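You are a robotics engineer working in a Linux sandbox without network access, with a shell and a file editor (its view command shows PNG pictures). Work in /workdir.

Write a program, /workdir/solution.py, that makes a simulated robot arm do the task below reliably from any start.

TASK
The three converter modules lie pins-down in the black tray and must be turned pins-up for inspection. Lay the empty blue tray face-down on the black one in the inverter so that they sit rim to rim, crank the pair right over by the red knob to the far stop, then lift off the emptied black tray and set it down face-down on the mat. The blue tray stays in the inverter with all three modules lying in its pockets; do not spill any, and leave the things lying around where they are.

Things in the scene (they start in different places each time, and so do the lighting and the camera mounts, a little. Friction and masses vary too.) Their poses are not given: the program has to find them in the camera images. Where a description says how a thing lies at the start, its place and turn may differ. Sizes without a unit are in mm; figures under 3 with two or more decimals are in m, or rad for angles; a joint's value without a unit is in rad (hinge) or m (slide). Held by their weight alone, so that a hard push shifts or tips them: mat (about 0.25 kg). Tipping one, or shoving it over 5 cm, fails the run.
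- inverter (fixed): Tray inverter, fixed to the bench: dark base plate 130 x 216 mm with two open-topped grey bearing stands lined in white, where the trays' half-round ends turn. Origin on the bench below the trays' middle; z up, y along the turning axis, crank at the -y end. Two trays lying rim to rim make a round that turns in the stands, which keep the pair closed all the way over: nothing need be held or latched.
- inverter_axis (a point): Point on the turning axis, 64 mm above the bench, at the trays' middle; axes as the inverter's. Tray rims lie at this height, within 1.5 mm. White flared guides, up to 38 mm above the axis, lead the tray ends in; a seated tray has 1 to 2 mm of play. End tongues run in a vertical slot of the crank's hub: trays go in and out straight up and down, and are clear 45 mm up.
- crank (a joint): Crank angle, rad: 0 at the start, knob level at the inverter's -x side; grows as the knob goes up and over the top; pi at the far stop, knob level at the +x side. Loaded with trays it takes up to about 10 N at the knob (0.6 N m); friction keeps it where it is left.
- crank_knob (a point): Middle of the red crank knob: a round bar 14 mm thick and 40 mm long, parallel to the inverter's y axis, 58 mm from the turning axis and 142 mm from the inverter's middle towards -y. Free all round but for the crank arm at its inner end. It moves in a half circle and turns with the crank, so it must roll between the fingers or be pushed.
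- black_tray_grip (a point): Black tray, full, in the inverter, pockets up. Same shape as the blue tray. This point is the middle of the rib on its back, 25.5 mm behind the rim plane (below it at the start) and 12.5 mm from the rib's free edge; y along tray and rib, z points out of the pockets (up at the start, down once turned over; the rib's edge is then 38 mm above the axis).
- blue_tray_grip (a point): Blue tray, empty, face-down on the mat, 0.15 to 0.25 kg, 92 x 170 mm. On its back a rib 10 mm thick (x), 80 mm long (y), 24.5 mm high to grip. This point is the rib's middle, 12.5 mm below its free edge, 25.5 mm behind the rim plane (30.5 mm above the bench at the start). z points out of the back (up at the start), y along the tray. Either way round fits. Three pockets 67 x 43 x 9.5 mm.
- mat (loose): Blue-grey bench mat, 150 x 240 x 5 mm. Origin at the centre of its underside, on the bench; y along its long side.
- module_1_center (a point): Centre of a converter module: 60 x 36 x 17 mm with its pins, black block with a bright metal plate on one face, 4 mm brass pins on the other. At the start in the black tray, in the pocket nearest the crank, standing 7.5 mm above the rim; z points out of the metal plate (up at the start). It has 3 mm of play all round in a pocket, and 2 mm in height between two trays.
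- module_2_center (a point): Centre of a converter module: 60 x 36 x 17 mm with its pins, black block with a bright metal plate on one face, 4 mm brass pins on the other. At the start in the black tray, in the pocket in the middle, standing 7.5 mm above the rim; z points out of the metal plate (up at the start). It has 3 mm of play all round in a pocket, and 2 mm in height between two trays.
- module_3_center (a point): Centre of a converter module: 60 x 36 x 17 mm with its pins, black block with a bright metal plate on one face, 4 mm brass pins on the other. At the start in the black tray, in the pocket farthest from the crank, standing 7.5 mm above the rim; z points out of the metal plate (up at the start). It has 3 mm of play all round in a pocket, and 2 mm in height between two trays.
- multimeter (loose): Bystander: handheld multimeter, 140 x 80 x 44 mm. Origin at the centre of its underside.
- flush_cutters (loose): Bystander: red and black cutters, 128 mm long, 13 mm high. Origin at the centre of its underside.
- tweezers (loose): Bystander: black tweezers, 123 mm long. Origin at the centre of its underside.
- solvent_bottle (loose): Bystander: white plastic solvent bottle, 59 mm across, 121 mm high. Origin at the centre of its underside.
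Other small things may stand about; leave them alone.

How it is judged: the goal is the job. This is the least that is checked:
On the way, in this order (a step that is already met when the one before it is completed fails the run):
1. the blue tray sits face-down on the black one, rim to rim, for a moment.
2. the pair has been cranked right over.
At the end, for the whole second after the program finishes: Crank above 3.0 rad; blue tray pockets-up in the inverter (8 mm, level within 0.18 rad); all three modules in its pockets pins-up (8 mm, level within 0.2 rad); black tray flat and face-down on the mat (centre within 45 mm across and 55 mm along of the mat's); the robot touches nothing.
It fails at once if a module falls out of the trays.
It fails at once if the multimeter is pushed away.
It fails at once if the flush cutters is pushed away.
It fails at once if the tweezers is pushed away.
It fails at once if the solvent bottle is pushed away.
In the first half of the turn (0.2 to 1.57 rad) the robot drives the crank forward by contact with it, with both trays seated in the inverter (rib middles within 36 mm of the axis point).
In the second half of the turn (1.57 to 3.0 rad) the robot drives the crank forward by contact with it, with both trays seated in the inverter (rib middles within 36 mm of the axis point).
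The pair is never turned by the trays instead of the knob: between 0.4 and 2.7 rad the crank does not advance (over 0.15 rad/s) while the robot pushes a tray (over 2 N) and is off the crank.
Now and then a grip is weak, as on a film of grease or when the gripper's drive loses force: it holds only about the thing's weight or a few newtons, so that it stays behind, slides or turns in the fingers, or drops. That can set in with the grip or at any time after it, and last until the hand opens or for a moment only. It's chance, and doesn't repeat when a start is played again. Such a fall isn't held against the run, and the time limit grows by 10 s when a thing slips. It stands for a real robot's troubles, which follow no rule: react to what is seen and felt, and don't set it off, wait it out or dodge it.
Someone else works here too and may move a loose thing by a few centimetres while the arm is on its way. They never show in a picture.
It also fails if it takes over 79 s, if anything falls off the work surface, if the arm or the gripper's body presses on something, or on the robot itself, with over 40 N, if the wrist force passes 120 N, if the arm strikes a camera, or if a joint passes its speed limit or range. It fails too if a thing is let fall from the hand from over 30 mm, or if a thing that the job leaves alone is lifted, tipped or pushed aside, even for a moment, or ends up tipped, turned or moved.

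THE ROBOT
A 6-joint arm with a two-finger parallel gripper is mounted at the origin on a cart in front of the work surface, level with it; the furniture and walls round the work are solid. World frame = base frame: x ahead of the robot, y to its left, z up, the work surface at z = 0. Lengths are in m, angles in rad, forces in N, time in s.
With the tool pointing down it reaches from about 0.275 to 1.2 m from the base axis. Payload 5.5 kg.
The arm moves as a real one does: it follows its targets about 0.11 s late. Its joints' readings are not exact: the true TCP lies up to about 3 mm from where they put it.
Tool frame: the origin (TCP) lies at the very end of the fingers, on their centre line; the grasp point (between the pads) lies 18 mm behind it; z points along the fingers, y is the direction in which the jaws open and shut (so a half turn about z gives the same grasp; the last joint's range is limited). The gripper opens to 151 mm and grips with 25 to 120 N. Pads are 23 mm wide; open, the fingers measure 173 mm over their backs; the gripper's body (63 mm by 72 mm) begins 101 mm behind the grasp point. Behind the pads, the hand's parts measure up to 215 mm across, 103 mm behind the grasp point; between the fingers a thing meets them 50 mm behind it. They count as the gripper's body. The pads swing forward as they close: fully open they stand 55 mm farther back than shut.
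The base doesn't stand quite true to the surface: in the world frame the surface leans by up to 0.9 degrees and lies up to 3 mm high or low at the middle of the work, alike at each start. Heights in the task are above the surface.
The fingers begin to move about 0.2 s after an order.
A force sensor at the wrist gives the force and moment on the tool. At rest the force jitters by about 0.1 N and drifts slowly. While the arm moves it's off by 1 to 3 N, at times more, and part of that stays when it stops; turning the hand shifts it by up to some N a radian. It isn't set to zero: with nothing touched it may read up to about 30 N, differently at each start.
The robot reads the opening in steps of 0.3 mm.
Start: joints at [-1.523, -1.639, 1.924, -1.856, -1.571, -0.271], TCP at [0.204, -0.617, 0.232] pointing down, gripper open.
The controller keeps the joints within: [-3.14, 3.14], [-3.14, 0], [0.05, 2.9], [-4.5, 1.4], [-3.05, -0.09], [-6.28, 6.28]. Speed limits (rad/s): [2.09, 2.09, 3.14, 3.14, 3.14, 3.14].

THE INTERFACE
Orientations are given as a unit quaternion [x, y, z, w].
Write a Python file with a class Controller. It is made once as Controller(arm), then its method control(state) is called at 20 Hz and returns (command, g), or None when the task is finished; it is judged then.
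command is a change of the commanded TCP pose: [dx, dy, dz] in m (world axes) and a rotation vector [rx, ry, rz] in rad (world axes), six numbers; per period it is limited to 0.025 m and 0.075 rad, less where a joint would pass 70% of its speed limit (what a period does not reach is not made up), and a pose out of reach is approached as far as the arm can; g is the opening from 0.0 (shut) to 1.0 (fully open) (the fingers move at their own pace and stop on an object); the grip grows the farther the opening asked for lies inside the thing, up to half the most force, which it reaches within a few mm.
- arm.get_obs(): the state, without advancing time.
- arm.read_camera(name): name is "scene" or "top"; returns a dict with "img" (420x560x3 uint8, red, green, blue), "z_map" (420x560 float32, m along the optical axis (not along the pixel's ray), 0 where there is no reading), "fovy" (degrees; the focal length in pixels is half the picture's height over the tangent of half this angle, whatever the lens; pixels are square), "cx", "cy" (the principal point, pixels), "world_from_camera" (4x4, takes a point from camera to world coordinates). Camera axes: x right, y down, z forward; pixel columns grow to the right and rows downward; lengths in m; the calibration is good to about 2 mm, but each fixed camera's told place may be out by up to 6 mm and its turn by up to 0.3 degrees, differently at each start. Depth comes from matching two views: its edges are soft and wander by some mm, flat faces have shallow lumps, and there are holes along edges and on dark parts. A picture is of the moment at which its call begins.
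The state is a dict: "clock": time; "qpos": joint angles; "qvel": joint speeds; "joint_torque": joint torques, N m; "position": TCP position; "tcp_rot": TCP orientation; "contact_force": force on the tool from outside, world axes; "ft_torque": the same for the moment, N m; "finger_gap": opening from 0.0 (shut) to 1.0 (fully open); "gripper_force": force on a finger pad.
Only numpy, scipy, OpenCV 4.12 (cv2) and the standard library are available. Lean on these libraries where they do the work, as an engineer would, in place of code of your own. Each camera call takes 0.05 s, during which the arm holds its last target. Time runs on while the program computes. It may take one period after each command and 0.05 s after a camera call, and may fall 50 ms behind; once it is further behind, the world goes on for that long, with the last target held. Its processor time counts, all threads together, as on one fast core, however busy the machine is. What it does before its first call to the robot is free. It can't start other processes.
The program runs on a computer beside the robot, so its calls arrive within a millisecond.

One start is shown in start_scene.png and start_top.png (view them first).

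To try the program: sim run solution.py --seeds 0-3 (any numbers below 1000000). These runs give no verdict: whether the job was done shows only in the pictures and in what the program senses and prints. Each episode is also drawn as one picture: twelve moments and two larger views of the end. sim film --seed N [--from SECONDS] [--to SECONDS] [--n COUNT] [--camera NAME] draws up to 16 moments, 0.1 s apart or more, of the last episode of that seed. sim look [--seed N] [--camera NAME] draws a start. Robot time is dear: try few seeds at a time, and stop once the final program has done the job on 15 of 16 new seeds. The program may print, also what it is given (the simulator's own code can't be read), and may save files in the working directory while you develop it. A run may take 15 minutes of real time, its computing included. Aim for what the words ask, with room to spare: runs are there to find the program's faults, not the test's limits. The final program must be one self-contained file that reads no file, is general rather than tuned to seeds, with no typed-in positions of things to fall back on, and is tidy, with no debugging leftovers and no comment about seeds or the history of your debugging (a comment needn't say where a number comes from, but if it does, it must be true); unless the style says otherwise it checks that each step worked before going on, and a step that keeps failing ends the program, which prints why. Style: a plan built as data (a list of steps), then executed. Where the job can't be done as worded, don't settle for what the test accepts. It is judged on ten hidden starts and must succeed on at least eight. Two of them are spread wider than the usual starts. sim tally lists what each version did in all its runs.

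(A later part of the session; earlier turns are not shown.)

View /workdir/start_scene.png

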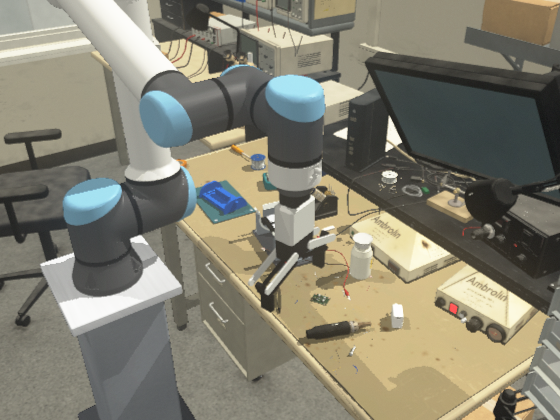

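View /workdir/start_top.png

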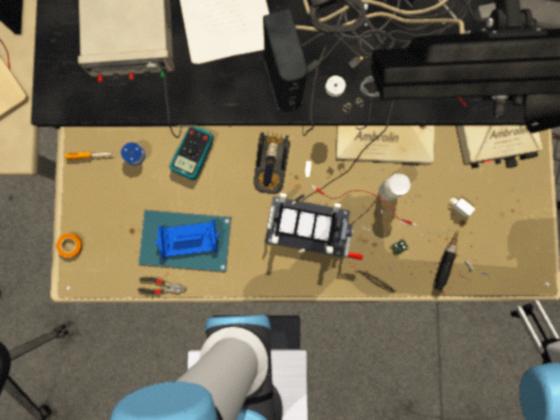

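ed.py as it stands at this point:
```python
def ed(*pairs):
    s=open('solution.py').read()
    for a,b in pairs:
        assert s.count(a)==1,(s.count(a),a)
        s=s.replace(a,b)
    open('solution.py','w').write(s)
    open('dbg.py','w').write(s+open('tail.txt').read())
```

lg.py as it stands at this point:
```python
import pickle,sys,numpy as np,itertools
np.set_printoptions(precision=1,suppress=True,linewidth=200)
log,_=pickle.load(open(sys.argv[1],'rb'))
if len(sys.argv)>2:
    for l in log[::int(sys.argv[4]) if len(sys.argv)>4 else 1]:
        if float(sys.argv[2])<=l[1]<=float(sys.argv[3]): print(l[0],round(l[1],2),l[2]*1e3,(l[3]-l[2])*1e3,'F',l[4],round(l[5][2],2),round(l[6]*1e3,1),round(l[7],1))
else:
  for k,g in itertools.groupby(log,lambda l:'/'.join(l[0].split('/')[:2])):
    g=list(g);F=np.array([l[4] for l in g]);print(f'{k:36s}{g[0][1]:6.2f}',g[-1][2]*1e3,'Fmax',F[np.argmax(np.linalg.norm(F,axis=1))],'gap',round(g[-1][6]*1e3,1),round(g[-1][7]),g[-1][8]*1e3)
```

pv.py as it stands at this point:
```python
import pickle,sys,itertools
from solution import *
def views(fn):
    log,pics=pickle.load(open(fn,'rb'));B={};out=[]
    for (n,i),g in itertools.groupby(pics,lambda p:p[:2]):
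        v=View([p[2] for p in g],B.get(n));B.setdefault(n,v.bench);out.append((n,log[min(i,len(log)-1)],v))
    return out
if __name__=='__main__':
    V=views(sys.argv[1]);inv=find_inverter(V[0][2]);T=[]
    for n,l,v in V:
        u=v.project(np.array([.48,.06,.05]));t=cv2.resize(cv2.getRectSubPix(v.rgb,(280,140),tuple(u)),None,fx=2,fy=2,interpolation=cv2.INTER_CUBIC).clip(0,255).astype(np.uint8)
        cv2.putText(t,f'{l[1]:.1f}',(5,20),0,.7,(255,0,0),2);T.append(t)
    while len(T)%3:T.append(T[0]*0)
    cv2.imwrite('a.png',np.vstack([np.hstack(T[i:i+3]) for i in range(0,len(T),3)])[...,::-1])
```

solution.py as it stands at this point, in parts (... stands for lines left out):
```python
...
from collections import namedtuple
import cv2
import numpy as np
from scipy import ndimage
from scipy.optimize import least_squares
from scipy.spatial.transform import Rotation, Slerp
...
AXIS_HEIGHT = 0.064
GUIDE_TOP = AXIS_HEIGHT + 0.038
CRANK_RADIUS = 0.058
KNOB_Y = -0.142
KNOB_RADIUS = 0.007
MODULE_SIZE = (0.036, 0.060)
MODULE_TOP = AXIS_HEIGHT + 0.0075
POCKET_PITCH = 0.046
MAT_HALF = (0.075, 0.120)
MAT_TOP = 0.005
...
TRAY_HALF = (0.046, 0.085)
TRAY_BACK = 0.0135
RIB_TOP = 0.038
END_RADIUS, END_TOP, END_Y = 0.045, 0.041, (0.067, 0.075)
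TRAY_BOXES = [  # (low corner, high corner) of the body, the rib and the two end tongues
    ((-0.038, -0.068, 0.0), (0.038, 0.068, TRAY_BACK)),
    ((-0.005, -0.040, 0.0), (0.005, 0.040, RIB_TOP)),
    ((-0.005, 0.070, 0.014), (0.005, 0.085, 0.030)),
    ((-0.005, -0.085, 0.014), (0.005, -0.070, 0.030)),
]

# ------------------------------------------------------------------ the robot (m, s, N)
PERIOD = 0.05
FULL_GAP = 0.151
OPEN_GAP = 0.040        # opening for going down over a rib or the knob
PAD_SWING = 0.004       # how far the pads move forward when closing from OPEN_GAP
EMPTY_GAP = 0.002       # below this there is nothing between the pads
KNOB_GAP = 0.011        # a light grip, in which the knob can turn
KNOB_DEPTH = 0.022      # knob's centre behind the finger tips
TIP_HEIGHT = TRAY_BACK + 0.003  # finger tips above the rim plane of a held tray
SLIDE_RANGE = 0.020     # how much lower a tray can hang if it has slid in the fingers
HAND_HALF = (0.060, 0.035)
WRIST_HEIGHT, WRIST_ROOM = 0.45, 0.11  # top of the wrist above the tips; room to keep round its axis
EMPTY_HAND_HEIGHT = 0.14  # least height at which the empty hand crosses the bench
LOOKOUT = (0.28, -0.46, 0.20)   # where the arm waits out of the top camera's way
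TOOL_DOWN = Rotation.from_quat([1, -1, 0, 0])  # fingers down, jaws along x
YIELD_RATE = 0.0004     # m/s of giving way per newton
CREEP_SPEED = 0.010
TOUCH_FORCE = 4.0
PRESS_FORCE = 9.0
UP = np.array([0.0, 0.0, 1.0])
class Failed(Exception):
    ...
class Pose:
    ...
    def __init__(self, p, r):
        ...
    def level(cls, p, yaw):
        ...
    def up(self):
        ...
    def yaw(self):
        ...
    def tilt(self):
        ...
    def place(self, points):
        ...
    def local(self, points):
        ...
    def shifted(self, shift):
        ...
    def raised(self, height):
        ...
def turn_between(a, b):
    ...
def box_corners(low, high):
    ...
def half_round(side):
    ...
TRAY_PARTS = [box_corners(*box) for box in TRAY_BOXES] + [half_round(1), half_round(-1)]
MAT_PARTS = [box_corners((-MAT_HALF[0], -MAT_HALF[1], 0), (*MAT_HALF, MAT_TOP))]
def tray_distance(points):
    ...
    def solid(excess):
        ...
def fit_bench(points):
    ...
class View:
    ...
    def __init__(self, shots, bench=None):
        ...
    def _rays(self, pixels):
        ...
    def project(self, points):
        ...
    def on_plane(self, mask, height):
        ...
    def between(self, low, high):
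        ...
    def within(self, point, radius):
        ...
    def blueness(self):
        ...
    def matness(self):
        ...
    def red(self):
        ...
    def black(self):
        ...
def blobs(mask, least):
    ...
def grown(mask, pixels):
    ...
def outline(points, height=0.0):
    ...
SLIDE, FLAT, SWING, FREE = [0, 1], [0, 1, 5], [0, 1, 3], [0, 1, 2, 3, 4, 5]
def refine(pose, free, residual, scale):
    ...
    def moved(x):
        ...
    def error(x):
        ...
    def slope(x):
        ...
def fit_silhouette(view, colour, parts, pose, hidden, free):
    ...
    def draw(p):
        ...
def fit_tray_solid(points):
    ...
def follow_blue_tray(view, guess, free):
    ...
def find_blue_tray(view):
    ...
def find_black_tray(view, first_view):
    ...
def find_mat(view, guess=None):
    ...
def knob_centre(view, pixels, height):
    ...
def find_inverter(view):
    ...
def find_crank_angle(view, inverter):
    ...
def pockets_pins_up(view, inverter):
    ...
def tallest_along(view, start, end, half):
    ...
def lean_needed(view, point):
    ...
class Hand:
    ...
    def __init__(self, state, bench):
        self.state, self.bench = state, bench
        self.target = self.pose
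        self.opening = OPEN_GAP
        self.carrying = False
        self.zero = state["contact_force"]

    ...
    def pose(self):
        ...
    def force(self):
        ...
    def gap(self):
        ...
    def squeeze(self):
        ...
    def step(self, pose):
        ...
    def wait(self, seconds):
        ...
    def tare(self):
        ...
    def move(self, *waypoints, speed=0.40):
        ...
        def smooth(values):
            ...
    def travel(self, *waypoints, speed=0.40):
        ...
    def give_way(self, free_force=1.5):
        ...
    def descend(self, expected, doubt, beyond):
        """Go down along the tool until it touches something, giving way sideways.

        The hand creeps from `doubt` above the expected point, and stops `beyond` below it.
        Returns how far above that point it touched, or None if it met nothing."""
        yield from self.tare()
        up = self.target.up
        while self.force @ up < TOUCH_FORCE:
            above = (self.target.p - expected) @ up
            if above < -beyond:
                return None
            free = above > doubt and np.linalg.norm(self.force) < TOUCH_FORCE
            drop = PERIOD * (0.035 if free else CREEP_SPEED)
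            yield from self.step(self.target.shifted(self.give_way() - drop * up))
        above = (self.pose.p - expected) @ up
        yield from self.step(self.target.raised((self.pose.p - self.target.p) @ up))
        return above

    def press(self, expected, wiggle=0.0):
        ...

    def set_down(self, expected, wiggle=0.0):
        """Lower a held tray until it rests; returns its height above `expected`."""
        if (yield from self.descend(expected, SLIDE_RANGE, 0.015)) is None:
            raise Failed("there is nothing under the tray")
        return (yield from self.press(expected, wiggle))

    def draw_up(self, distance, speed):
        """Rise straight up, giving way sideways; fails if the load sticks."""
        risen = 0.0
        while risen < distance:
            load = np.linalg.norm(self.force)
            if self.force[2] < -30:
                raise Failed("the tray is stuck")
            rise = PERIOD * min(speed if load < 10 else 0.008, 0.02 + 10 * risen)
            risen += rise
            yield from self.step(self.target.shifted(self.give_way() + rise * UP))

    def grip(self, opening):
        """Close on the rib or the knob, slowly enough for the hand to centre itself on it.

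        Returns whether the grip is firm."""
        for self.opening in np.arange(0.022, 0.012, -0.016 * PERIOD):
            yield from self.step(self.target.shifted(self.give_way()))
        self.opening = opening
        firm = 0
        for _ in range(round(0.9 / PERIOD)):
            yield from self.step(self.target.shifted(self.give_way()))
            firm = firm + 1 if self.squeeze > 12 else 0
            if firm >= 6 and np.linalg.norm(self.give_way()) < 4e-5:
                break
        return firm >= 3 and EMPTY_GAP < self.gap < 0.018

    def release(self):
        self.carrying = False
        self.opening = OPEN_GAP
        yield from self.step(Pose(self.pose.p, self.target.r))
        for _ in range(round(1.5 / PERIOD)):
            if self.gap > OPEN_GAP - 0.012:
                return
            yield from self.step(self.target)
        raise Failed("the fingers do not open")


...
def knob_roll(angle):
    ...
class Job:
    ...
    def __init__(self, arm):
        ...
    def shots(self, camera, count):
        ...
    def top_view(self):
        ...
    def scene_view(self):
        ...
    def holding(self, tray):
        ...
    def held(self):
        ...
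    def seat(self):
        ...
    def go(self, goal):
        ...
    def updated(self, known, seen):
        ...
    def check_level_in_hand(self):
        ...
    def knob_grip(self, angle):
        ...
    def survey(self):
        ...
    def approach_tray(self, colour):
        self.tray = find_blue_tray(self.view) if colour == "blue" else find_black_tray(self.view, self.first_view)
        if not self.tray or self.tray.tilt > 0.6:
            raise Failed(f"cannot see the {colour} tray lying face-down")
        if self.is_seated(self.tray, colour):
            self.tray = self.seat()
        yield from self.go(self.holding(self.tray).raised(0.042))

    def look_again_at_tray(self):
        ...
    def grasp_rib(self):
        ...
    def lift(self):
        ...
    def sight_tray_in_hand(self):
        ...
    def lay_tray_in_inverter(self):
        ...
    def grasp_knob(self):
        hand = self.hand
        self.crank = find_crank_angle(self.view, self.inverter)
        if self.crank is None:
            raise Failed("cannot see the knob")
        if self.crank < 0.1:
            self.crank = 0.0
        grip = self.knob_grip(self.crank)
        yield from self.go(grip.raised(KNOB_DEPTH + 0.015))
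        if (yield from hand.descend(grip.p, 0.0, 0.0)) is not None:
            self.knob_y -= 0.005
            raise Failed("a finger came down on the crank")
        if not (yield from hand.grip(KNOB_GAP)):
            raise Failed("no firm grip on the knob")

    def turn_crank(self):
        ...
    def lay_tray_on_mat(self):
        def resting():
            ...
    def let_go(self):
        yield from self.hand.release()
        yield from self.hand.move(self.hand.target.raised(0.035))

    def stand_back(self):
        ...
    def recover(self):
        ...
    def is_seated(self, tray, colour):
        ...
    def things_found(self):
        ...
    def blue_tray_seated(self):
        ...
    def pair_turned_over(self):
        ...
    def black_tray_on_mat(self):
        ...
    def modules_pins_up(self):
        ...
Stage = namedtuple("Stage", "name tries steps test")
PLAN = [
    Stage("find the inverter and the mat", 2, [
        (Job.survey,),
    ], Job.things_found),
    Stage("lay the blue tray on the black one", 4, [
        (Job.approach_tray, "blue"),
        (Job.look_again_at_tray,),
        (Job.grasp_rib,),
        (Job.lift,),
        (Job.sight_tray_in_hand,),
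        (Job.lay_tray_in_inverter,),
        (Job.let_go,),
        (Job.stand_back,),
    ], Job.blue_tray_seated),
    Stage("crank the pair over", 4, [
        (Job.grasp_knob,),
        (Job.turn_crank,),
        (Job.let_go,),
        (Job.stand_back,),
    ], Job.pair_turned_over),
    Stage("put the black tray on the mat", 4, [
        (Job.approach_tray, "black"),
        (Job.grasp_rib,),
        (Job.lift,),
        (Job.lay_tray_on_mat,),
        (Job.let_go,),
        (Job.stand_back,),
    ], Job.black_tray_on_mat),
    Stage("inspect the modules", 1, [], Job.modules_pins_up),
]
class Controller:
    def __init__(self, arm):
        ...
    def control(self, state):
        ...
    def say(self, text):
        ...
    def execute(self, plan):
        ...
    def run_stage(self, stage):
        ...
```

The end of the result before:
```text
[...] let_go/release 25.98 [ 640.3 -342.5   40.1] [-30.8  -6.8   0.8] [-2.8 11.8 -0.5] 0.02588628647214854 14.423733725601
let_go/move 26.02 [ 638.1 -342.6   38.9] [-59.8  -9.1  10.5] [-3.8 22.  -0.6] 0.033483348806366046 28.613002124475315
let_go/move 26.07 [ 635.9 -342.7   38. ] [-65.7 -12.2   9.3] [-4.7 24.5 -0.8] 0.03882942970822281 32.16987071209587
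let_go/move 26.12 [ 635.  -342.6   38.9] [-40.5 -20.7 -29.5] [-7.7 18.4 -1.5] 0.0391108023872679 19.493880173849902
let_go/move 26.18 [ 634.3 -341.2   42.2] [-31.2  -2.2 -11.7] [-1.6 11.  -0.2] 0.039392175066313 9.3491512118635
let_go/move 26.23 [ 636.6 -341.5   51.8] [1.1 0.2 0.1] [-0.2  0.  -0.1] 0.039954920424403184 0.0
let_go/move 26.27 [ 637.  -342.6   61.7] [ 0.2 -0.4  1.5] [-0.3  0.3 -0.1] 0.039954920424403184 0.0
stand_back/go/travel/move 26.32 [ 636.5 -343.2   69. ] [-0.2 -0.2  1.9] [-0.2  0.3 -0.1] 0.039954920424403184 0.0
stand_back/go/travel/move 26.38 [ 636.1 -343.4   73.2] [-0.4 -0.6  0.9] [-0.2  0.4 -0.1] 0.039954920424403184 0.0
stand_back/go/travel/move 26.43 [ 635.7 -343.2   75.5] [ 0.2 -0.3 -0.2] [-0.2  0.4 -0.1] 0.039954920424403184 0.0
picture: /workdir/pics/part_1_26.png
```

```bash
cd /workdir; cat > e8.py <<'E'
from ed import ed
ed(("OPEN_GAP = 0.040        # opening for going down over a rib or the knob\n",
"OPEN_GAP = 0.040        # opening for going down over a rib\nKNOB_OPEN_GAP = 0.028   # and over the knob, which may have little room round it\nRELEASE_GAP = 0.019     # just enough to let go of either\n"),
("""        self.opening = OPEN_GAP
        yield from self.step(Pose""","""        self.opening = max(self.opening, RELEASE_GAP)
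        yield from self.step(Pose"""),
("if self.gap > OPEN_GAP - 0.012:","if self.gap > RELEASE_GAP - 0.002:"),
("""        yield from self.go(self.holding(self.tray).raised(0.042))""","""        self.hand.opening = OPEN_GAP
        yield from self.go(self.holding(self.tray).raised(0.042))"""),
("""        grip = self.knob_grip(self.crank)
""","""        grip = self.knob_grip(self.crank)
        hand.opening = KNOB_OPEN_GAP
"""),
("""        yield from self.hand.release()
        yield from self.hand.move(self.hand.target.raised(0.035))""","""        yield from self.hand.release()
        yield from self.hand.move(self.hand.target.raised(0.035), speed=0.10)"""),
)
E
python3 e8.py; mv d/r_* d/old; sim run dbg.py --seeds 26; python3 lg.py d/r_559_204.pkl | grep -E "let_go|knob|crank"; sed -n '/^class Job/,$p' solution.py
```

```text
seed 26: ran (46.9 s, 0.25 s of it while the program computed)
  peaks (forces smoothed over 0.04 s; joint_speed as a share of its limit): {'wrist_N': 27.92, 'joint_speed': 0.55}
  printed:
      0.3 s  find the inverter and the mat: done
     17.3 s  lay the blue tray on the black one: done
     28.8 s  crank the pair over: done
     45.4 s  put the black tray on the mat: done
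     45.4 s  inspect the modules: done
     45.4 s  the job is done
    d/r_559_204.pkl offset [0.006  0.0016 0.    ]
seed 26 drawn, picture: /workdir/pics/film_47_26.png
1 run
let_go/release                       14.93 [ 565.5 -203.    81. ] Fmax [-1.5  1.4  8.4] gap 12.1 0 [6.  1.6 0. ]
let_go/move                          15.22 [ 565.6 -203.1  110.7] Fmax [-0.1 -0.1  2.9] gap 19.1 0 [6.  1.6 0. ]
grasp_knob/go                        17.32 [ 518.6 -353.4   79.1] Fmax [1.8 1.5 3.3] gap 28.1 0 [6.  1.6 0. ]
grasp_knob/descend                   19.18 [ 524.8 -353.1   46. ] Fmax [-0.   0.2  1.8] gap 28.1 0 [6.  1.6 0. ]
grasp_knob/grip                      20.38 [ 525.9 -353.    41.2] Fmax [-2.2  3.9  8.1] gap 12.1 36 [6.  1.6 0. ]
turn_crank                           21.48 [ 641.5 -342.3   41. ] Fmax [-14.9   0.9  11.6] gap 11.8 41 [6.  1.6 0. ]
let_go/release                       25.93 [ 641.5 -342.5   41.1] Fmax [-12.7   6.3  26.9] gap 11.8 40 [6.  1.6 0. ]
let_go/move                          26.18 [ 636.4 -343.    70.1] Fmax [-1.3 -0.6 -0.3] gap 19.1 0 [6.  1.6 0. ]
let_go/release                       41.57 [478.8 262.3  22.5] Fmax [-1.2 -0.2  8.9] gap 12.1 0 [6.  1.6 0. ]
let_go/move                          41.87 [479.  262.3  52.2] Fmax [ 0.3 -0.5  2.9] gap 19.1 0 [6.  1.6 0. ]
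class Job:
    """What is known about the scene, the steps of the plan and the tests of its stages."""

    def __init__(self, arm):
        self.arm = arm
        self.first_view = self.view = View(self.shots("top", 4))
        self.scene_bench = View(self.shots("scene", 1)).bench
        self.hand = Hand(arm.get_obs(), self.view.bench)
        self.inverter = self.mat = self.tray = self.grip_pose = self.crank = None
        self.offset = np.zeros(3)  # from where the top camera sees a point to where the arm finds it
        self.calibrated = False
        self.off_centre = np.zeros(3)  # from the hand to the middle of the tray it holds
        self.knob_y = KNOB_Y - 0.004
        self.knob_lean = 0.0

    # -------------------------------------------------------------- helpers
    def shots(self, camera, count):
        return [self.arm.read_camera(camera) for _ in range(count)]

    def top_view(self):
        return View(self.shots("top", 3), self.first_view.bench)

    def scene_view(self):
        return View(self.shots("scene", 2), self.scene_bench)

    def holding(self, tray):
        """The hand's pose when it holds a tray that the top camera sees at this pose."""
        return tray.raised(TIP_HEIGHT).shifted(self.offset)

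    def held(self):
        """The pose of the tray in the hand, as the top camera should see it."""
        return self.hand.pose.shifted(-self.offset).raised(-TIP_HEIGHT)

    def seat(self):
        return self.inverter.raised(AXIS_HEIGHT)

    def go(self, goal):
        """Up, across above everything on the way, and down to the goal."""
        hand = self.hand
        half, hanging = (TRAY_HALF, TIP_HEIGHT) if hand.carrying else (HAND_HALF, 0.0)
        tallest = tallest_along(self.view, hand.target, goal, half)
        clear = max(tallest + 0.03 + hanging + self.offset[2], 0.0 if hand.carrying else EMPTY_HAND_HEIGHT)
        start, end = (Pose([*pose.p[:2], max(pose.p[2], clear)], pose.r) for pose in (hand.target, goal))
        yield from hand.travel(start, end, goal, speed=0.30 if hand.carrying else 0.42)

    def updated(self, known, seen):
        """A thing's pose after a second look with the scene camera, which has its own error."""
        if seen is None:
            return known
        shift = (seen.p - known.p) * [1, 1, 0]
        if np.linalg.norm(shift) > 0.015 or abs(turn_between(known, seen)) > 0.08:
            print("  it has been moved")
            return seen.shifted(-self.offset * [1, 1, 0])
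        if not self.calibrated:
            self.offset[:2] = shift[:2] / 2
        return known

    def check_level_in_hand(self):
        seen = follow_blue_tray(self.scene_view(), self.held(), SWING)
        if seen and seen.tilt > 0.12:
            raise Failed(f"the tray has turned {seen.tilt:.2f} rad in the fingers")

    def knob_grip(self, angle):
        knob = [-CRANK_RADIUS * np.cos(angle), self.knob_y, AXIS_HEIGHT + CRANK_RADIUS * np.sin(angle)]
        leaning = self.inverter.r * Rotation.from_euler("y", -self.knob_lean)
        return Pose(self.inverter.place(knob) + self.offset, leaning).raised(-KNOB_DEPTH)

    # -------------------------------------------------------------- steps
    def survey(self):
        self.inverter = find_inverter(self.view)
        self.mat = find_mat(self.view)
        if not (self.inverter and self.mat):
            raise Failed(f"cannot see the {'mat' if self.inverter else 'inverter with its modules'}")
        # The bench is known to lie near z = 0 for the arm, more closely than the camera can tell.
        self.offset[2] = -self.view.bench.place((self.inverter.p + self.mat.p) / 2)[2]
        self.knob_lean = lean_needed(self.view, self.knob_grip(np.pi).p)
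        yield from self.hand.tare()

    def approach_tray(self, colour):
        self.tray = find_blue_tray(self.view) if colour == "blue" else find_black_tray(self.view, self.first_view)
        if not self.tray or self.tray.tilt > 0.6:
            raise Failed(f"cannot see the {colour} tray lying face-down")
        if self.is_seated(self.tray, colour):
            self.tray = self.seat()
        self.hand.opening = OPEN_GAP
        yield from self.go(self.holding(self.tray).raised(0.042))

    def look_again_at_tray(self):
        self.tray = self.updated(self.tray, follow_blue_tray(self.scene_view(), self.tray, FLAT))
        yield from self.hand.travel(self.holding(self.tray).raised(0.034))

    def grasp_rib(self):
        """Feel for the tray's back on both sides of the rib, back off a little, and close."""
        hand = self.hand
        touch = self.holding(self.tray).raised(TRAY_BACK - TIP_HEIGHT - PAD_SWING)
        above = yield from hand.descend(touch.p, 0.004 if self.calibrated else 0.007, 0.014)
        if above is None or abs(above) > 0.010:
            raise Failed("the fingers did not come down beside the rib")
        yield from hand.move(self.holding(self.tray).raised(above))
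        if not (yield from hand.grip(0.0)):
            raise Failed("no firm grip on the rib")
        if not self.calibrated:
            self.offset[2] += above
        hand.carrying = True
        self.grip_pose = hand.target

    def lift(self):
        """Straight up: slowly until clear of the inverter's guides, if the tray is in them."""
        in_guides = np.linalg.norm(self.tray.p[:2] - self.inverter.p[:2]) < 0.12
        yield from self.hand.draw_up(*((0.05, 0.05) if in_guides else (0.012, 0.08)))

    def sight_tray_in_hand(self):
        """Show the held tray to the top camera, which ties the camera's frame to the arm's."""
        spot = self.view.camera.p + [0.04, 0.15, 0]
        spot[2] = max(GUIDE_TOP + 0.03, self.held().p[2])
        yield from self.go(self.holding(Pose(spot, self.inverter.r)))
        expected = self.held()
        seen = follow_blue_tray(self.top_view(), expected, SLIDE)
        if not seen or np.linalg.norm(seen.p - expected.p) > 0.025:
            raise Failed("the tray is not seen where the hand should hold it")
        # The jaws centre the rib across, so any error that way is the camera's.
        across, along, _ = expected.local(seen.p)
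        self.offset -= expected.r.apply([across, 0, 0])
        self.off_centre = expected.r.apply([0, along, 0])
        self.calibrated = True
        self.check_level_in_hand()

    def lay_tray_in_inverter(self):
        seated = self.holding(self.seat()).shifted(-self.off_centre)
        yield from self.go(seated.raised(GUIDE_TOP - AXIS_HEIGHT + SLIDE_RANGE))
        self.check_level_in_hand()
        if (yield from self.hand.set_down(seated.p, wiggle=0.003)) > SLIDE_RANGE:
            raise Failed("the tray does not go down onto the black one")

    def grasp_knob(self):
        hand = self.hand
        self.crank = find_crank_angle(self.view, self.inverter)
        if self.crank is None:
            raise Failed("cannot see the knob")
        if self.crank < 0.1:
            self.crank = 0.0
        grip = self.knob_grip(self.crank)
        hand.opening = KNOB_OPEN_GAP
        yield from self.go(grip.raised(KNOB_DEPTH + 0.015))
        if (yield from hand.descend(grip.p, 0.0, 0.0)) is not None:
            self.knob_y -= 0.005
            raise Failed("a finger came down on the crank")
        if not (yield from hand.grip(KNOB_GAP)):
            raise Failed("no firm grip on the knob")

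    def turn_crank(self):
        """Carry the knob round its half circle, then press it onto the far stop."""
        hand = self.hand
        across = self.inverter.r.apply([1, 0, 0])
        start = hand.target.p - self.knob_grip(self.crank).raised(knob_roll(self.crank)).p
        slack = np.zeros(3)
        angle, loose = self.crank, 0
        while angle < np.pi:
            rate = min(0.85, 0.2 + 2.5 * (angle - self.crank), 0.25 + 2.5 * (np.pi - angle))
            angle = min(angle + rate * PERIOD, np.pi)
            outward = np.sin(angle) * UP - np.cos(angle) * across
            strain = hand.force @ outward
            strain -= np.clip(strain, -10, 10)
            slack = np.clip(slack + strain * outward * YIELD_RATE * PERIOD, -0.004, 0.004)
            yield from hand.step(self.knob_grip(angle).raised(knob_roll(angle)).shifted(start + slack))
            loose = loose + 1 if hand.squeeze < 0.5 else 0
            if loose > 3:
                raise Failed("the knob slipped out of the fingers")
            if np.linalg.norm(hand.force) > 60:
                raise Failed("the crank is jammed")
        stop_force = min(hand.force[2], 18) + 9
        for _ in range(round(2.0 / PERIOD)):
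            if hand.force[2] > stop_force:
                break
            yield from hand.step(hand.target.shifted(hand.give_way() - 0.008 * PERIOD * UP))

    def lay_tray_on_mat(self):
        def resting():
            return self.holding(self.mat.raised(MAT_TOP))

        self.mat = find_mat(self.view) or self.mat
        yield from self.go(resting().raised(0.06))
        self.mat = self.updated(self.mat, find_mat(self.scene_view(), self.mat))
        yield from self.hand.travel(resting().raised(0.04))
        yield from self.hand.set_down(resting().p)

    def let_go(self):
        yield from self.hand.release()
        yield from self.hand.move(self.hand.target.raised(0.035), speed=0.10)

    def stand_back(self):
        yield from self.go(Pose.level(LOOKOUT, 0.0))
        self.view = self.top_view()

    def recover(self):
        """After a failed step: set down whatever is held, and get out of the camera's way."""
        hand = self.hand
        try:
            if hand.carrying and np.linalg.norm((hand.pose.p - self.grip_pose.p)[:2]) < 0.01:
                yield from hand.set_down(self.grip_pose.p)
            elif hand.carrying:
                yield from self.lay_tray_on_mat()
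        except Failed:
            if hand.carrying:
                raise
        yield from self.let_go()
        yield from self.stand_back()

    # -------------------------------------------------------------- tests: None, or what is wrong
    def is_seated(self, tray, colour):
        """Does the tray's rim lie on the axis?  The pair may be rolled a little about it."""
        x, y, z = self.seat().local(tray.p)
        pitch, roll, yaw = abs((self.inverter.r.inv() * tray.r).as_rotvec())
        highest, skew = (0.002, 0.05) if colour == "blue" else (0.005, 0.10)  # black is seen less well
        return np.hypot(x, y) < 0.009 and -0.006 < z < highest and max(pitch, yaw) < skew and roll < 0.25

    def things_found(self):
        return None if self.inverter and self.mat else "the inverter and the mat are not both found"

    def blue_tray_seated(self):
        tray = find_blue_tray(self.view)
        return None if tray and self.is_seated(tray, "blue") else "the blue tray is not seated rim to rim"

    def pair_turned_over(self):
        angle = find_crank_angle(self.view, self.inverter)
        if angle is None or angle < 3.03:
            return "the knob is not at the far stop"
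        tray = find_black_tray(self.view, self.first_view)
        return None if tray and self.is_seated(tray, "black") else "the black tray is not level on top"

    def black_tray_on_mat(self):
        tray = find_black_tray(self.view, self.first_view)
        self.mat = find_mat(self.view) or self.mat
        if tray:
            x, y, z = self.mat.local(tray.p)
            if abs(x) < 0.029 and abs(y) < 0.04 and abs(z - MAT_TOP) < 0.005 and tray.tilt < 0.06:
                return None
        return "the black tray is not flat on the mat"

    def modules_pins_up(self):
        pockets = pockets_pins_up(self.view, self.inverter)
        return None if all(pockets) else f"pins-up modules seen in the pockets: {pockets}"


Stage = namedtuple("Stage", "name tries steps test")

PLAN = [
    Stage("find the inverter and the mat", 2, [
        (Job.survey,),
    ], Job.things_found),
    Stage("lay the blue tray on the black one", 4, [
        (Job.approach_tray, "blue"),
        (Job.look_again_at_tray,),
        (Job.grasp_rib,),
        (Job.lift,),
        (Job.sight_tray_in_hand,),
        (Job.lay_tray_in_inverter,),
        (Job.let_go,),
        (Job.stand_back,),
    ], Job.blue_tray_seated),
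    Stage("crank the pair over", 4, [
        (Job.grasp_knob,),
        (Job.turn_crank,),
        (Job.let_go,),
        (Job.stand_back,),
    ], Job.pair_turned_over),
    Stage("put the black tray on the mat", 4, [
        (Job.approach_tray, "black"),
        (Job.grasp_rib,),
        (Job.lift,),
        (Job.lay_tray_on_mat,),
        (Job.let_go,),
        (Job.stand_back,),
    ], Job.black_tray_on_mat),
    Stage("inspect the modules", 1, [], Job.modules_pins_up),
]


class Controller:
    def __init__(self, arm):
        self.job = Job(arm)
        self.commands = self.execute(PLAN)

    def control(self, state):
        self.job.hand.state = state
        return next(self.commands, None)

    def say(self, text):
        print(f"{self.job.hand.state['clock']:5.1f} s  {text}")

    def execute(self, plan):
        try:
            for stage in plan:
                yield from self.run_stage(stage)
            self.say("the job is done")
        except Failed as reason:
            self.say(f"giving up: {reason}")

    def run_stage(self, stage):
        for _ in range(stage.tries):
            try:
                for step, *arguments in stage.steps:
                    yield from step(self.job, *arguments)
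            except Failed as reason:
                self.say(f"{step.__name__}: {reason}")
                yield from self.job.recover()
            fault = stage.test(self.job)
            self.say(f"{stage.name}: {fault or 'done'}")
            if not fault:
                return
        raise Failed(f"could not {stage.name}")
```

```bash
cd /workdir; cat > e9.py <<'E'
from ed import ed
ed(("""        while self.force @ up < TOUCH_FORCE:
            above = (self.target.p - expected) @ up
            if above < -beyond:
                return None
""","""        while True:
            above = (self.target.p - expected) @ up
            if self.force @ up > TOUCH_FORCE * (1.5 if above > doubt else 1):  # speed adds noise
                break
            if above < -beyond:
                return None
"""),
("""        for self.opening in np.arange(0.022, 0.012, -0.016 * PERIOD):
""","""        for narrowing in np.arange(0.022, 0.012, -0.016 * PERIOD):
            self.opening = narrowing
"""),
('print("  it has been moved")','print("         the second look shows it elsewhere; following it")'),
("""    def modules_pins_up(self):
        pockets""","""    def modules_pins_up(self):
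        if not self.at_far_stop():
            return "the knob has left the far stop"
        pockets"""),
("""        angle = find_crank_angle(self.view, self.inverter)
        if angle is None or angle < 3.03:
""","""        if not self.at_far_stop():
"""),
("""    def things_found(self):""","""    def at_far_stop(self):
        angle = find_crank_angle(self.view, self.inverter)
        return angle is not None and angle > 3.03

    def things_found(self):"""),
("""        yield from self.hand.draw_up(*((0.05, 0.05) if in_guides else (0.012, 0.08)))""",
"""        yield from self.hand.draw_up(0.05 if in_guides else 0.012)"""),
("def draw_up(self, distance, speed):","def draw_up(self, distance):"),
("min(speed if load < 10 else 0.008,","min(0.05 if load < 10 else 0.008,"),
("Straight up: slowly until clear of the inverter's guides, if the tray is in them.","Ease the tray off what it lies on, and right out of the inverter's guides if it is in them."),
)
E
python3 e9.py; sim run solution.py --seeds 100-107
```

```text
seed 100: ran (44.15 s, 0.15 s of it while the program computed)
  peaks (forces smoothed over 0.04 s; joint_speed as a share of its limit): {'wrist_N': 26.69, 'joint_speed': 0.54}
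  printed:
      0.3 s  find the inverter and the mat: done
     16.1 s  lay the blue tray on the black one: done
     27.1 s  crank the pair over: done
             the second look shows it elsewhere; following it
     42.6 s  put the black tray on the mat: done
     42.6 s  inspect the modules: done
     42.6 s  the job is done
seed 101: ran (44.0 s, 0.15 s of it while the program computed)
  peaks (forces smoothed over 0.04 s; joint_speed as a share of its limit): {'wrist_N': 25.22, 'joint_speed': 0.6}
  printed:
      0.3 s  find the inverter and the mat: done
     16.1 s  lay the blue tray on the black one: done
     27.1 s  crank the pair over: done
     42.5 s  put the black tray on the mat: done
     42.5 s  inspect the modules: done
     42.5 s  the job is done
seed 102: ran (66.62 s, 0.37 s of it while the program computed)
  peaks (forces smoothed over 0.04 s; joint_speed as a share of its limit): {'wrist_N': 29.13, 'joint_speed': 0.56}
  printed:
      0.3 s  find the inverter and the mat: done
      7.6 s  sight_tray_in_hand: the tray slipped out of the fingers
     11.0 s  lay the blue tray on the black one: the blue tray is not seated rim to rim
     18.3 s  sight_tray_in_hand: the tray slipped out of the fingers
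     22.1 s  lay the blue tray on the black one: the blue tray is not seated rim to rim
     38.4 s  lay the blue tray on the black one: done
     49.4 s  crank the pair over: done
     65.1 s  put the black tray on the mat: done
     65.1 s  inspect the modules: done
     65.1 s  the job is done
seed 103: ran (48.98 s, 0.07 s of it while the program computed)
  peaks (forces smoothed over 0.04 s; joint_speed as a share of its limit): {'wrist_N': 28.67, 'joint_speed': 0.55}
  printed:
      0.3 s  find the inverter and the mat: done
             the second look shows it elsewhere; following it
     16.4 s  lay the blue tray on the black one: done
     18.6 s  grasp_knob: a finger came down on the crank
     20.8 s  crank the pair over: the knob is not at the far stop
     32.0 s  crank the pair over: done
             the second look shows it elsewhere; following it
     47.5 s  put the black tray on the mat: done
     47.5 s  inspect the modules: done
     47.5 s  the job is done
seed 104: ran (55.72 s, 0.32 s of it while the program computed)
  peaks (forces smoothed over 0.04 s; joint_speed as a share of its limit): {'wrist_N': 25.39, 'joint_speed': 0.55}
  printed:
      0.3 s  find the inverter and the mat: done
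      7.3 s  sight_tray_in_hand: the tray slipped out of the fingers
     10.8 s  lay the blue tray on the black one: the blue tray is not seated rim to rim
     27.3 s  lay the blue tray on the black one: done
     38.5 s  crank the pair over: done
     54.2 s  put the black tray on the mat: done
     54.2 s  inspect the modules: done
     54.2 s  the job is done
seed 105: ran (52.88 s, 0.28 s of it while the program computed)
  peaks (forces smoothed over 0.04 s; joint_speed as a share of its limit): {'wrist_N': 27.18, 'joint_speed': 0.48}
  printed:
      0.3 s  find the inverter and the mat: done
     16.5 s  lay the blue tray on the black one: done
     27.6 s  crank the pair over: done
     33.4 s  lift: the tray slipped out of the fingers
     36.0 s  put the black tray on the mat: the black tray is not flat on the mat
     51.4 s  put the black tray on the mat: done
     51.4 s  inspect the modules: done
     51.4 s  the job is done
seed 106: ran (44.66 s, 0.11 s of it while the program computed)
  peaks (forces smoothed over 0.04 s; joint_speed as a share of its limit): {'wrist_N': 29.07, 'joint_speed': 0.49}
  printed:
      0.3 s  find the inverter and the mat: done
     16.1 s  lay the blue tray on the black one: done
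     27.4 s  crank the pair over: done
     43.2 s  put the black tray on the mat: done
     43.2 s  inspect the modules: done
     43.2 s  the job is done
seed 107: ran (45.65 s, 0.15 s of it while the program computed)
  peaks (forces smoothed over 0.04 s; joint_speed as a share of its limit): {'wrist_N': 25.63, 'joint_speed': 0.53}
  printed:
      0.3 s  find the inverter and the mat: done
     16.4 s  lay the blue tray on the black one: done
     27.4 s  crank the pair over: done
     44.1 s  put the black tray on the mat: done
     44.1 s  inspect the modules: done
     44.1 s  the job is done
seed 100 drawn, picture: /workdir/pics/film_55_100.png
seed 101 drawn, picture: /workdir/pics/film_55_101.png
seed 102 drawn, picture: /workdir/pics/film_55_102.png
seed 103 drawn, picture: /workdir/pics/film_55_103.png
seed 104 drawn, picture: /workdir/pics/film_55_104.png
seed 105 drawn, picture: /workdir/pics/film_55_105.png
seed 106 drawn, picture: /workdir/pics/film_55_106.png
seed 107 drawn, picture: /workdir/pics/film_55_107.png
8 run
```

```bash
cd /workdir; cat > ends.py <<'E'
import cv2,sys,numpy as np
T=[]
for f in sys.argv[1:]:
    im=cv2.imread(f);t=cv2.resize(im[790:1010,50:500],None,fx=1.2,fy=1.2,interpolation=cv2.INTER_CUBIC);cv2.putText(t,f.split('_')[-1][:-4],(5,20),0,.7,(0,0,255),2);T.append(cv2.convertScaleAbs(t,alpha=1.5))
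while len(T)%3:T.append(T[0]*0)
cv2.imwrite('b.png',np.vstack([np.hstack(T[i:i+3]) for i in range(0,len(T),3)]))
E
python3 ends.py pics/film_55_10*.png; mv d/r_* d/old; sim run dbg.py --seeds 103; f=$(ls d/r_*); python3 lg.py $f | grep -E "approach|look|knob|crank|set_down"; cat > t9.py <<'E'
from pv import *
np.set_printoptions(precision=1,suppress=True)
V=views(sys.argv[1]);b=find_blue_tray(V[0][2]);m=find_mat(V[0][2]);print(b.p*1e3,b.yaw,m.p*1e3,V[0][2].bench.p*1e3,V[1][2].bench.p*1e3)
for k in(1,2):
    s=follow_blue_tray(V[k][2],b,FLAT);print(s and (s.p*1e3,s.yaw))
print(find_mat(V[-1][2]).p*1e3,find_mat(V[-2][2],m).p*1e3)
E
python3 t9.py $f
```

View /workdir/b.png

```text
seed 103: ran (49.38 s, 0.23 s of it while the program computed)
  peaks (forces smoothed over 0.04 s; joint_speed as a share of its limit): {'wrist_N': 27.03, 'joint_speed': 0.55}
  printed:
      0.3 s  find the inverter and the mat: done
             the second look shows it elsewhere; following it
     16.4 s  lay the blue tray on the black one: done
     18.7 s  grasp_knob: a finger came down on the crank
     20.9 s  crank the pair over: the knob is not at the far stop
     32.0 s  crank the pair over: done
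             the second look shows it elsewhere; following it
     47.8 s  put the black tray on the mat: done
     47.8 s  inspect the modules: done
     47.8 s  the job is done
    d/r_486_127.pkl offset [ 0.0006 -0.      0.0052]
seed 103 drawn, picture: /workdir/pics/film_56_103.png
1 run
approach_tray/go                      0.35 [465.4 212.4  67.9] Fmax [0.5 3.7 1.1] gap 40.0 0 [0.  0.  4.6]
look_again_at_tray/travel             3.50 [462.7 196.5  60. ] Fmax [ 0.4 -1.9 -1. ] gap 40.0 0 [0.  0.  4.6]
lay_tray_in_inverter/set_down        10.15 [ 486.8 -144.1   86. ] Fmax [-4.5  2.6 13.8] gap 5.6 63 [ 0.6 -0.   5.2]
grasp_knob/go                        16.35 [ 425.6 -272.1   84.6] Fmax [-2.7 -2.2  1.6] gap 28.1 0 [ 0.6 -0.   5.2]
grasp_knob/descend                   18.15 [ 425.9 -272.6   73.7] Fmax [-0.9 -1.7  8.2] gap 28.1 3 [ 0.6 -0.   5.2]
grasp_knob/go                        20.85 [ 425.5 -277.1   84.3] Fmax [2.2 2.8 1.2] gap 28.1 0 [ 0.6 -0.   5.2]
grasp_knob/descend                   22.60 [ 425.7 -277.3   50.8] Fmax [ 0.1 -0.7 -0.2] gap 28.1 0 [ 0.6 -0.   5.2]
grasp_knob/grip                      23.80 [ 425.1 -277.3   45.9] Fmax [-7.2  3.8 11.6] gap 12.1 36 [ 0.6 -0.   5.2]
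turn_crank                           24.90 [ 541.  -279.6   46.2] Fmax [-15.1   8.8  19.4] gap 11.8 39 [ 0.6 -0.   5.2]
approach_tray/go                     32.00 [ 486.9 -127.5  127.8] Fmax [-1.9 -2.7  0.7] gap 40.0 0 [ 0.6 -0.   5.2]
lay_tray_on_mat/set_down             41.18 [486.4 171.1  27. ] Fmax [-3.7 -0.2 13.1] gap 5.6 63 [ 0.6 -0.   5.2]
[465.6 212.4   4.8] 0.0953081060954518 [486.5 187.9   0. ] [0.  0.  0.2] [0.  0.  0.6]
(array([462.7, 196.1,   4.8]), np.float64(0.10926968269524898))
(array([462.6, 195.7,   4.8]), np.float64(0.09155360308266383))
[487.1 187.8   0. ] [485.7 171.    0. ]
```

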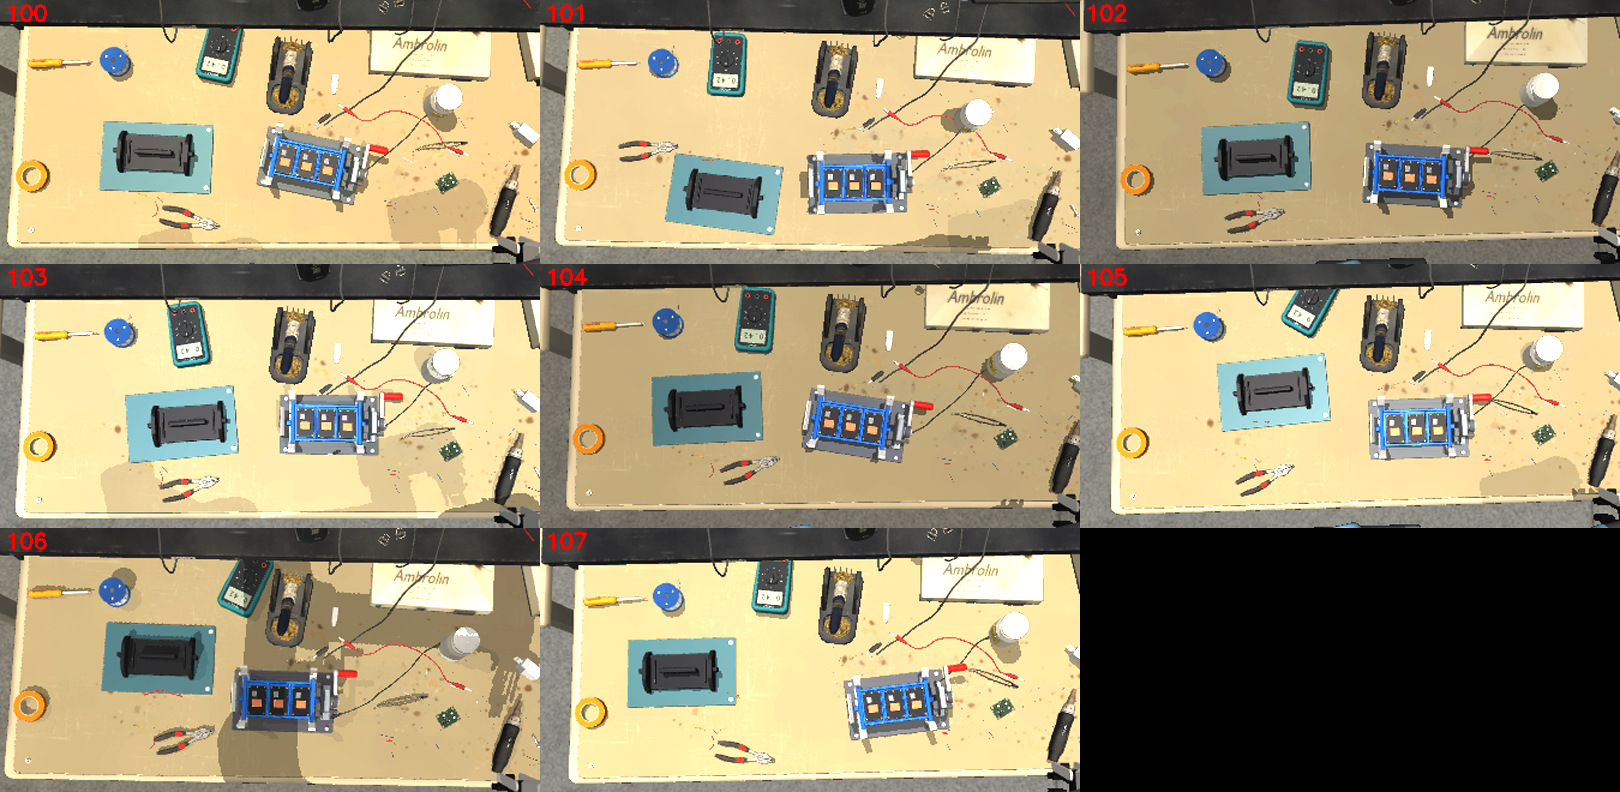

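```bash
cd /workdir; cat > e10.py <<'E'
from ed import ed
s=open('solution.py').read()
a=s.index("    def updated(self");b=s.index("    def check_level_in_hand")
ed((s[a:b],'''    def compare_cameras(self, by_top, by_scene):
        """Learn how the two cameras differ from one thing seen by both; the truth is about midway."""
        if self.scene_bias is None and by_top and by_scene:
            bias = (by_scene.p - by_top.p) * [1, 1, 0]
            if np.linalg.norm(bias) < 0.022:
                self.scene_bias = bias
                if not self.calibrated:
                    self.offset[:2] = bias[:2] / 2

    def updated(self, known, seen):
        """A thing's pose after a second look with the scene camera: someone may have moved it."""
        self.compare_cameras(known, seen)
        if seen is None:
            return known
        if self.scene_bias is not None:
            seen = seen.shifted(-self.scene_bias)
        if np.linalg.norm(seen.p - known.p) < 0.010 and abs(turn_between(known, seen)) < 0.08:
            return known
        print("         a second look shows the thing elsewhere; following it")
        return seen

'''),
("""        self.scene_bench = View(self.shots("scene", 1)).bench
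""","""        self.first_scene_view = View(self.shots("scene", 2))
"""),
("""View(self.shots("scene", 2), self.scene_bench)""","""View(self.shots("scene", 2), self.first_scene_view.bench)"""),
("""        self.calibrated = False
""","""        self.calibrated = False    # whether a held tray has been used to measure that offset
        self.scene_bias = None     # from where the top camera sees a point to where the scene camera does
"""),
("""        self.knob_lean = lean_needed(""","""        tray = find_blue_tray(self.first_view)
        self.compare_cameras(tray, tray and follow_blue_tray(self.first_scene_view, tray, FLAT))
        self.knob_lean = lean_needed("""),
("self.knob_y = KNOB_Y - 0.004","self.knob_y = KNOB_Y - 0.006  # hold the knob towards its free end, clear of the crank arm"),
)
E
python3 e10.py; cat > t10.py <<'E'
from pv import *
import glob
np.set_printoptions(precision=1,suppress=True)
for fn in sorted(glob.glob('d/r_*')+glob.glob('d/old/r_*')):
    V=views(fn);b=find_blue_tray(V[0][2]);o=[]
    for k in(1,2):
        s=follow_blue_tray(V[k][2],b,FLAT);o.append(s and (s.p-b.p)[:2]*1e3)
    m=find_mat(V[0][2]);s=find_mat(V[-2][2],m) if V[-2][0]=='scene' else None
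    print(fn,o,s and (s.p-m.p)[:2]*1e3)
E
OMP_NUM_THREADS=1 python3 t10.py
cat dbg.py > inj.py; cat >> inj.py <<'E'

_D=Controller
class Controller(_D):
    # pretend the tray and mat were moved: falsify what the top camera first reported
    def __init__(s,arm):
        global find_blue_tray,find_mat
        super().__init__(arm);fb,fm,j=find_blue_tray,find_mat,s.job;n=[0]
        def b(v):
            p=fb(v);n[0]+=1
            return Pose.level(p.p+[.025,-.025,0],p.yaw+.2) if n[0]==2 else p
        def m(v,g=None):
            p=fm(v,g)
            return p.shifted([-.03,.025,0]) if g is None and j.hand.carrying else p
        find_blue_tray,find_mat=b,m
E
mv d/r_* d/old; sim run inj.py --seeds 103; python3 lg.py d/r_* | grep -E "approach|look|knob|crank|set_down|grip"
```

```text
d/old/r_406_178.pkl [array([-2.3,  2.5]), array([-2.3,  3.5])] [-1.1  4.7]
d/old/r_412_178.pkl [array([-8.2,  6.1]), array([-7.6,  6.2])] [-6.5  8. ]
d/old/r_437_82.pkl [array([-2.8,  3.6]), array([-2.1,  4.3])] None
d/old/r_460_52.pkl [array([-1.4,  2.4]), array([-1.4,  1.7])] [ 2.7 -1.6]
d/old/r_465_201.pkl [array([4.8, 0.1]), array([5. , 1.2])] None
d/old/r_496_80.pkl [array([0.8, 6.4]), array([1.2, 6.9])] [ 3.7 12.6]
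d/old/r_499_66.pkl [array([-5.1, -0.7]), array([-4.9, -0.9])] [-2.4 -1.5]
d/old/r_501_14.pkl [array([ 5.7, -7. ]), array([ 6. , -5.8])] [10.5 -1.3]
d/old/r_513_106.pkl [array([ 5.8, -6.6]), array([ 5.5, -6.1])] [ 9.  -5.1]
d/old/r_525_58.pkl [array([-1.1,  2.2]), array([-1.4,  0.9])] [2.8 0.7]
d/old/r_559_204.pkl [array([-3.1,  3.6]), array([-2.6,  2.3])] [0.6 4.9]
d/r_486_127.pkl [array([ -2.9, -16.3]), array([ -3. , -16.7])] [ -0.7 -17. ]
seed 103: ran (45.73 s, 0.33 s of it while the program computed)
  peaks (forces smoothed over 0.04 s; joint_speed as a share of its limit): {'wrist_N': 28.81, 'joint_speed': 0.52}
  printed:
      0.5 s  find the inverter and the mat: done
             a second look shows the thing elsewhere; following it
     17.0 s  lay the blue tray on the black one: done
     28.3 s  crank the pair over: done
             a second look shows the thing elsewhere; following it
     44.2 s  put the black tray on the mat: done
     44.2 s  inspect the modules: done
     44.2 s  the job is done
    d/r_486_127.pkl offset [ 0.0005 -0.0079  0.0052]
seed 103 drawn, picture: /workdir/pics/film_57_103.png
1 run
approach_tray/go                      0.53 [489.  179.5  67.9] Fmax [-1.4 -3.   0.6] gap 40.0 0 [-1.4 -7.9  4.6]
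look_again_at_tray/travel             3.63 [464.9 203.8  59.8] Fmax [ 0.8 -1.3  0.6] gap 40.0 0 [-1.4 -7.9  4.6]
grasp_rib/grip                        6.43 [465.7 203.9  27. ] Fmax [-3.1 -0.  22.1] gap 5.6 62 [-1.4 -7.9  4.6]
lay_tray_in_inverter/set_down        10.68 [ 484.1 -136.3   89.8] Fmax [-16.6   4.2  19.2] gap 4.5 67 [ 0.5 -7.9  5.2]
grasp_knob/go                        17.03 [ 425.5 -282.    84.3] Fmax [1.8 2.2 3.2] gap 28.1 0 [ 0.5 -7.9  5.2]
grasp_knob/descend                   18.83 [ 425.7 -282.2   50.8] Fmax [-0.1 -0.   1.5] gap 28.1 0 [ 0.5 -7.9  5.2]
grasp_knob/grip                      20.03 [ 425.1 -282.2   45.9] Fmax [-7.1  4.1 12.1] gap 12.1 36 [ 0.5 -7.9  5.2]
turn_crank                           21.13 [ 540.9 -284.5   46.2] Fmax [-14.7   8.5  19.8] gap 11.8 40 [ 0.5 -7.9  5.2]
approach_tray/go                     28.28 [ 486.8 -135.5  127.8] Fmax [1.9 2.  1.9] gap 40.0 0 [ 0.5 -7.9  5.2]
grasp_rib/grip                       32.48 [ 487.1 -135.6   85.6] Fmax [-6.7  7.4 23.9] gap 5.9 61 [ 0.5 -7.9  5.2]
lay_tray_on_mat/set_down             37.52 [489.3 180.2  26.9] Fmax [-2.9 -0.1 12.8] gap 5.6 63 [ 0.5 -7.9  5.2]
```

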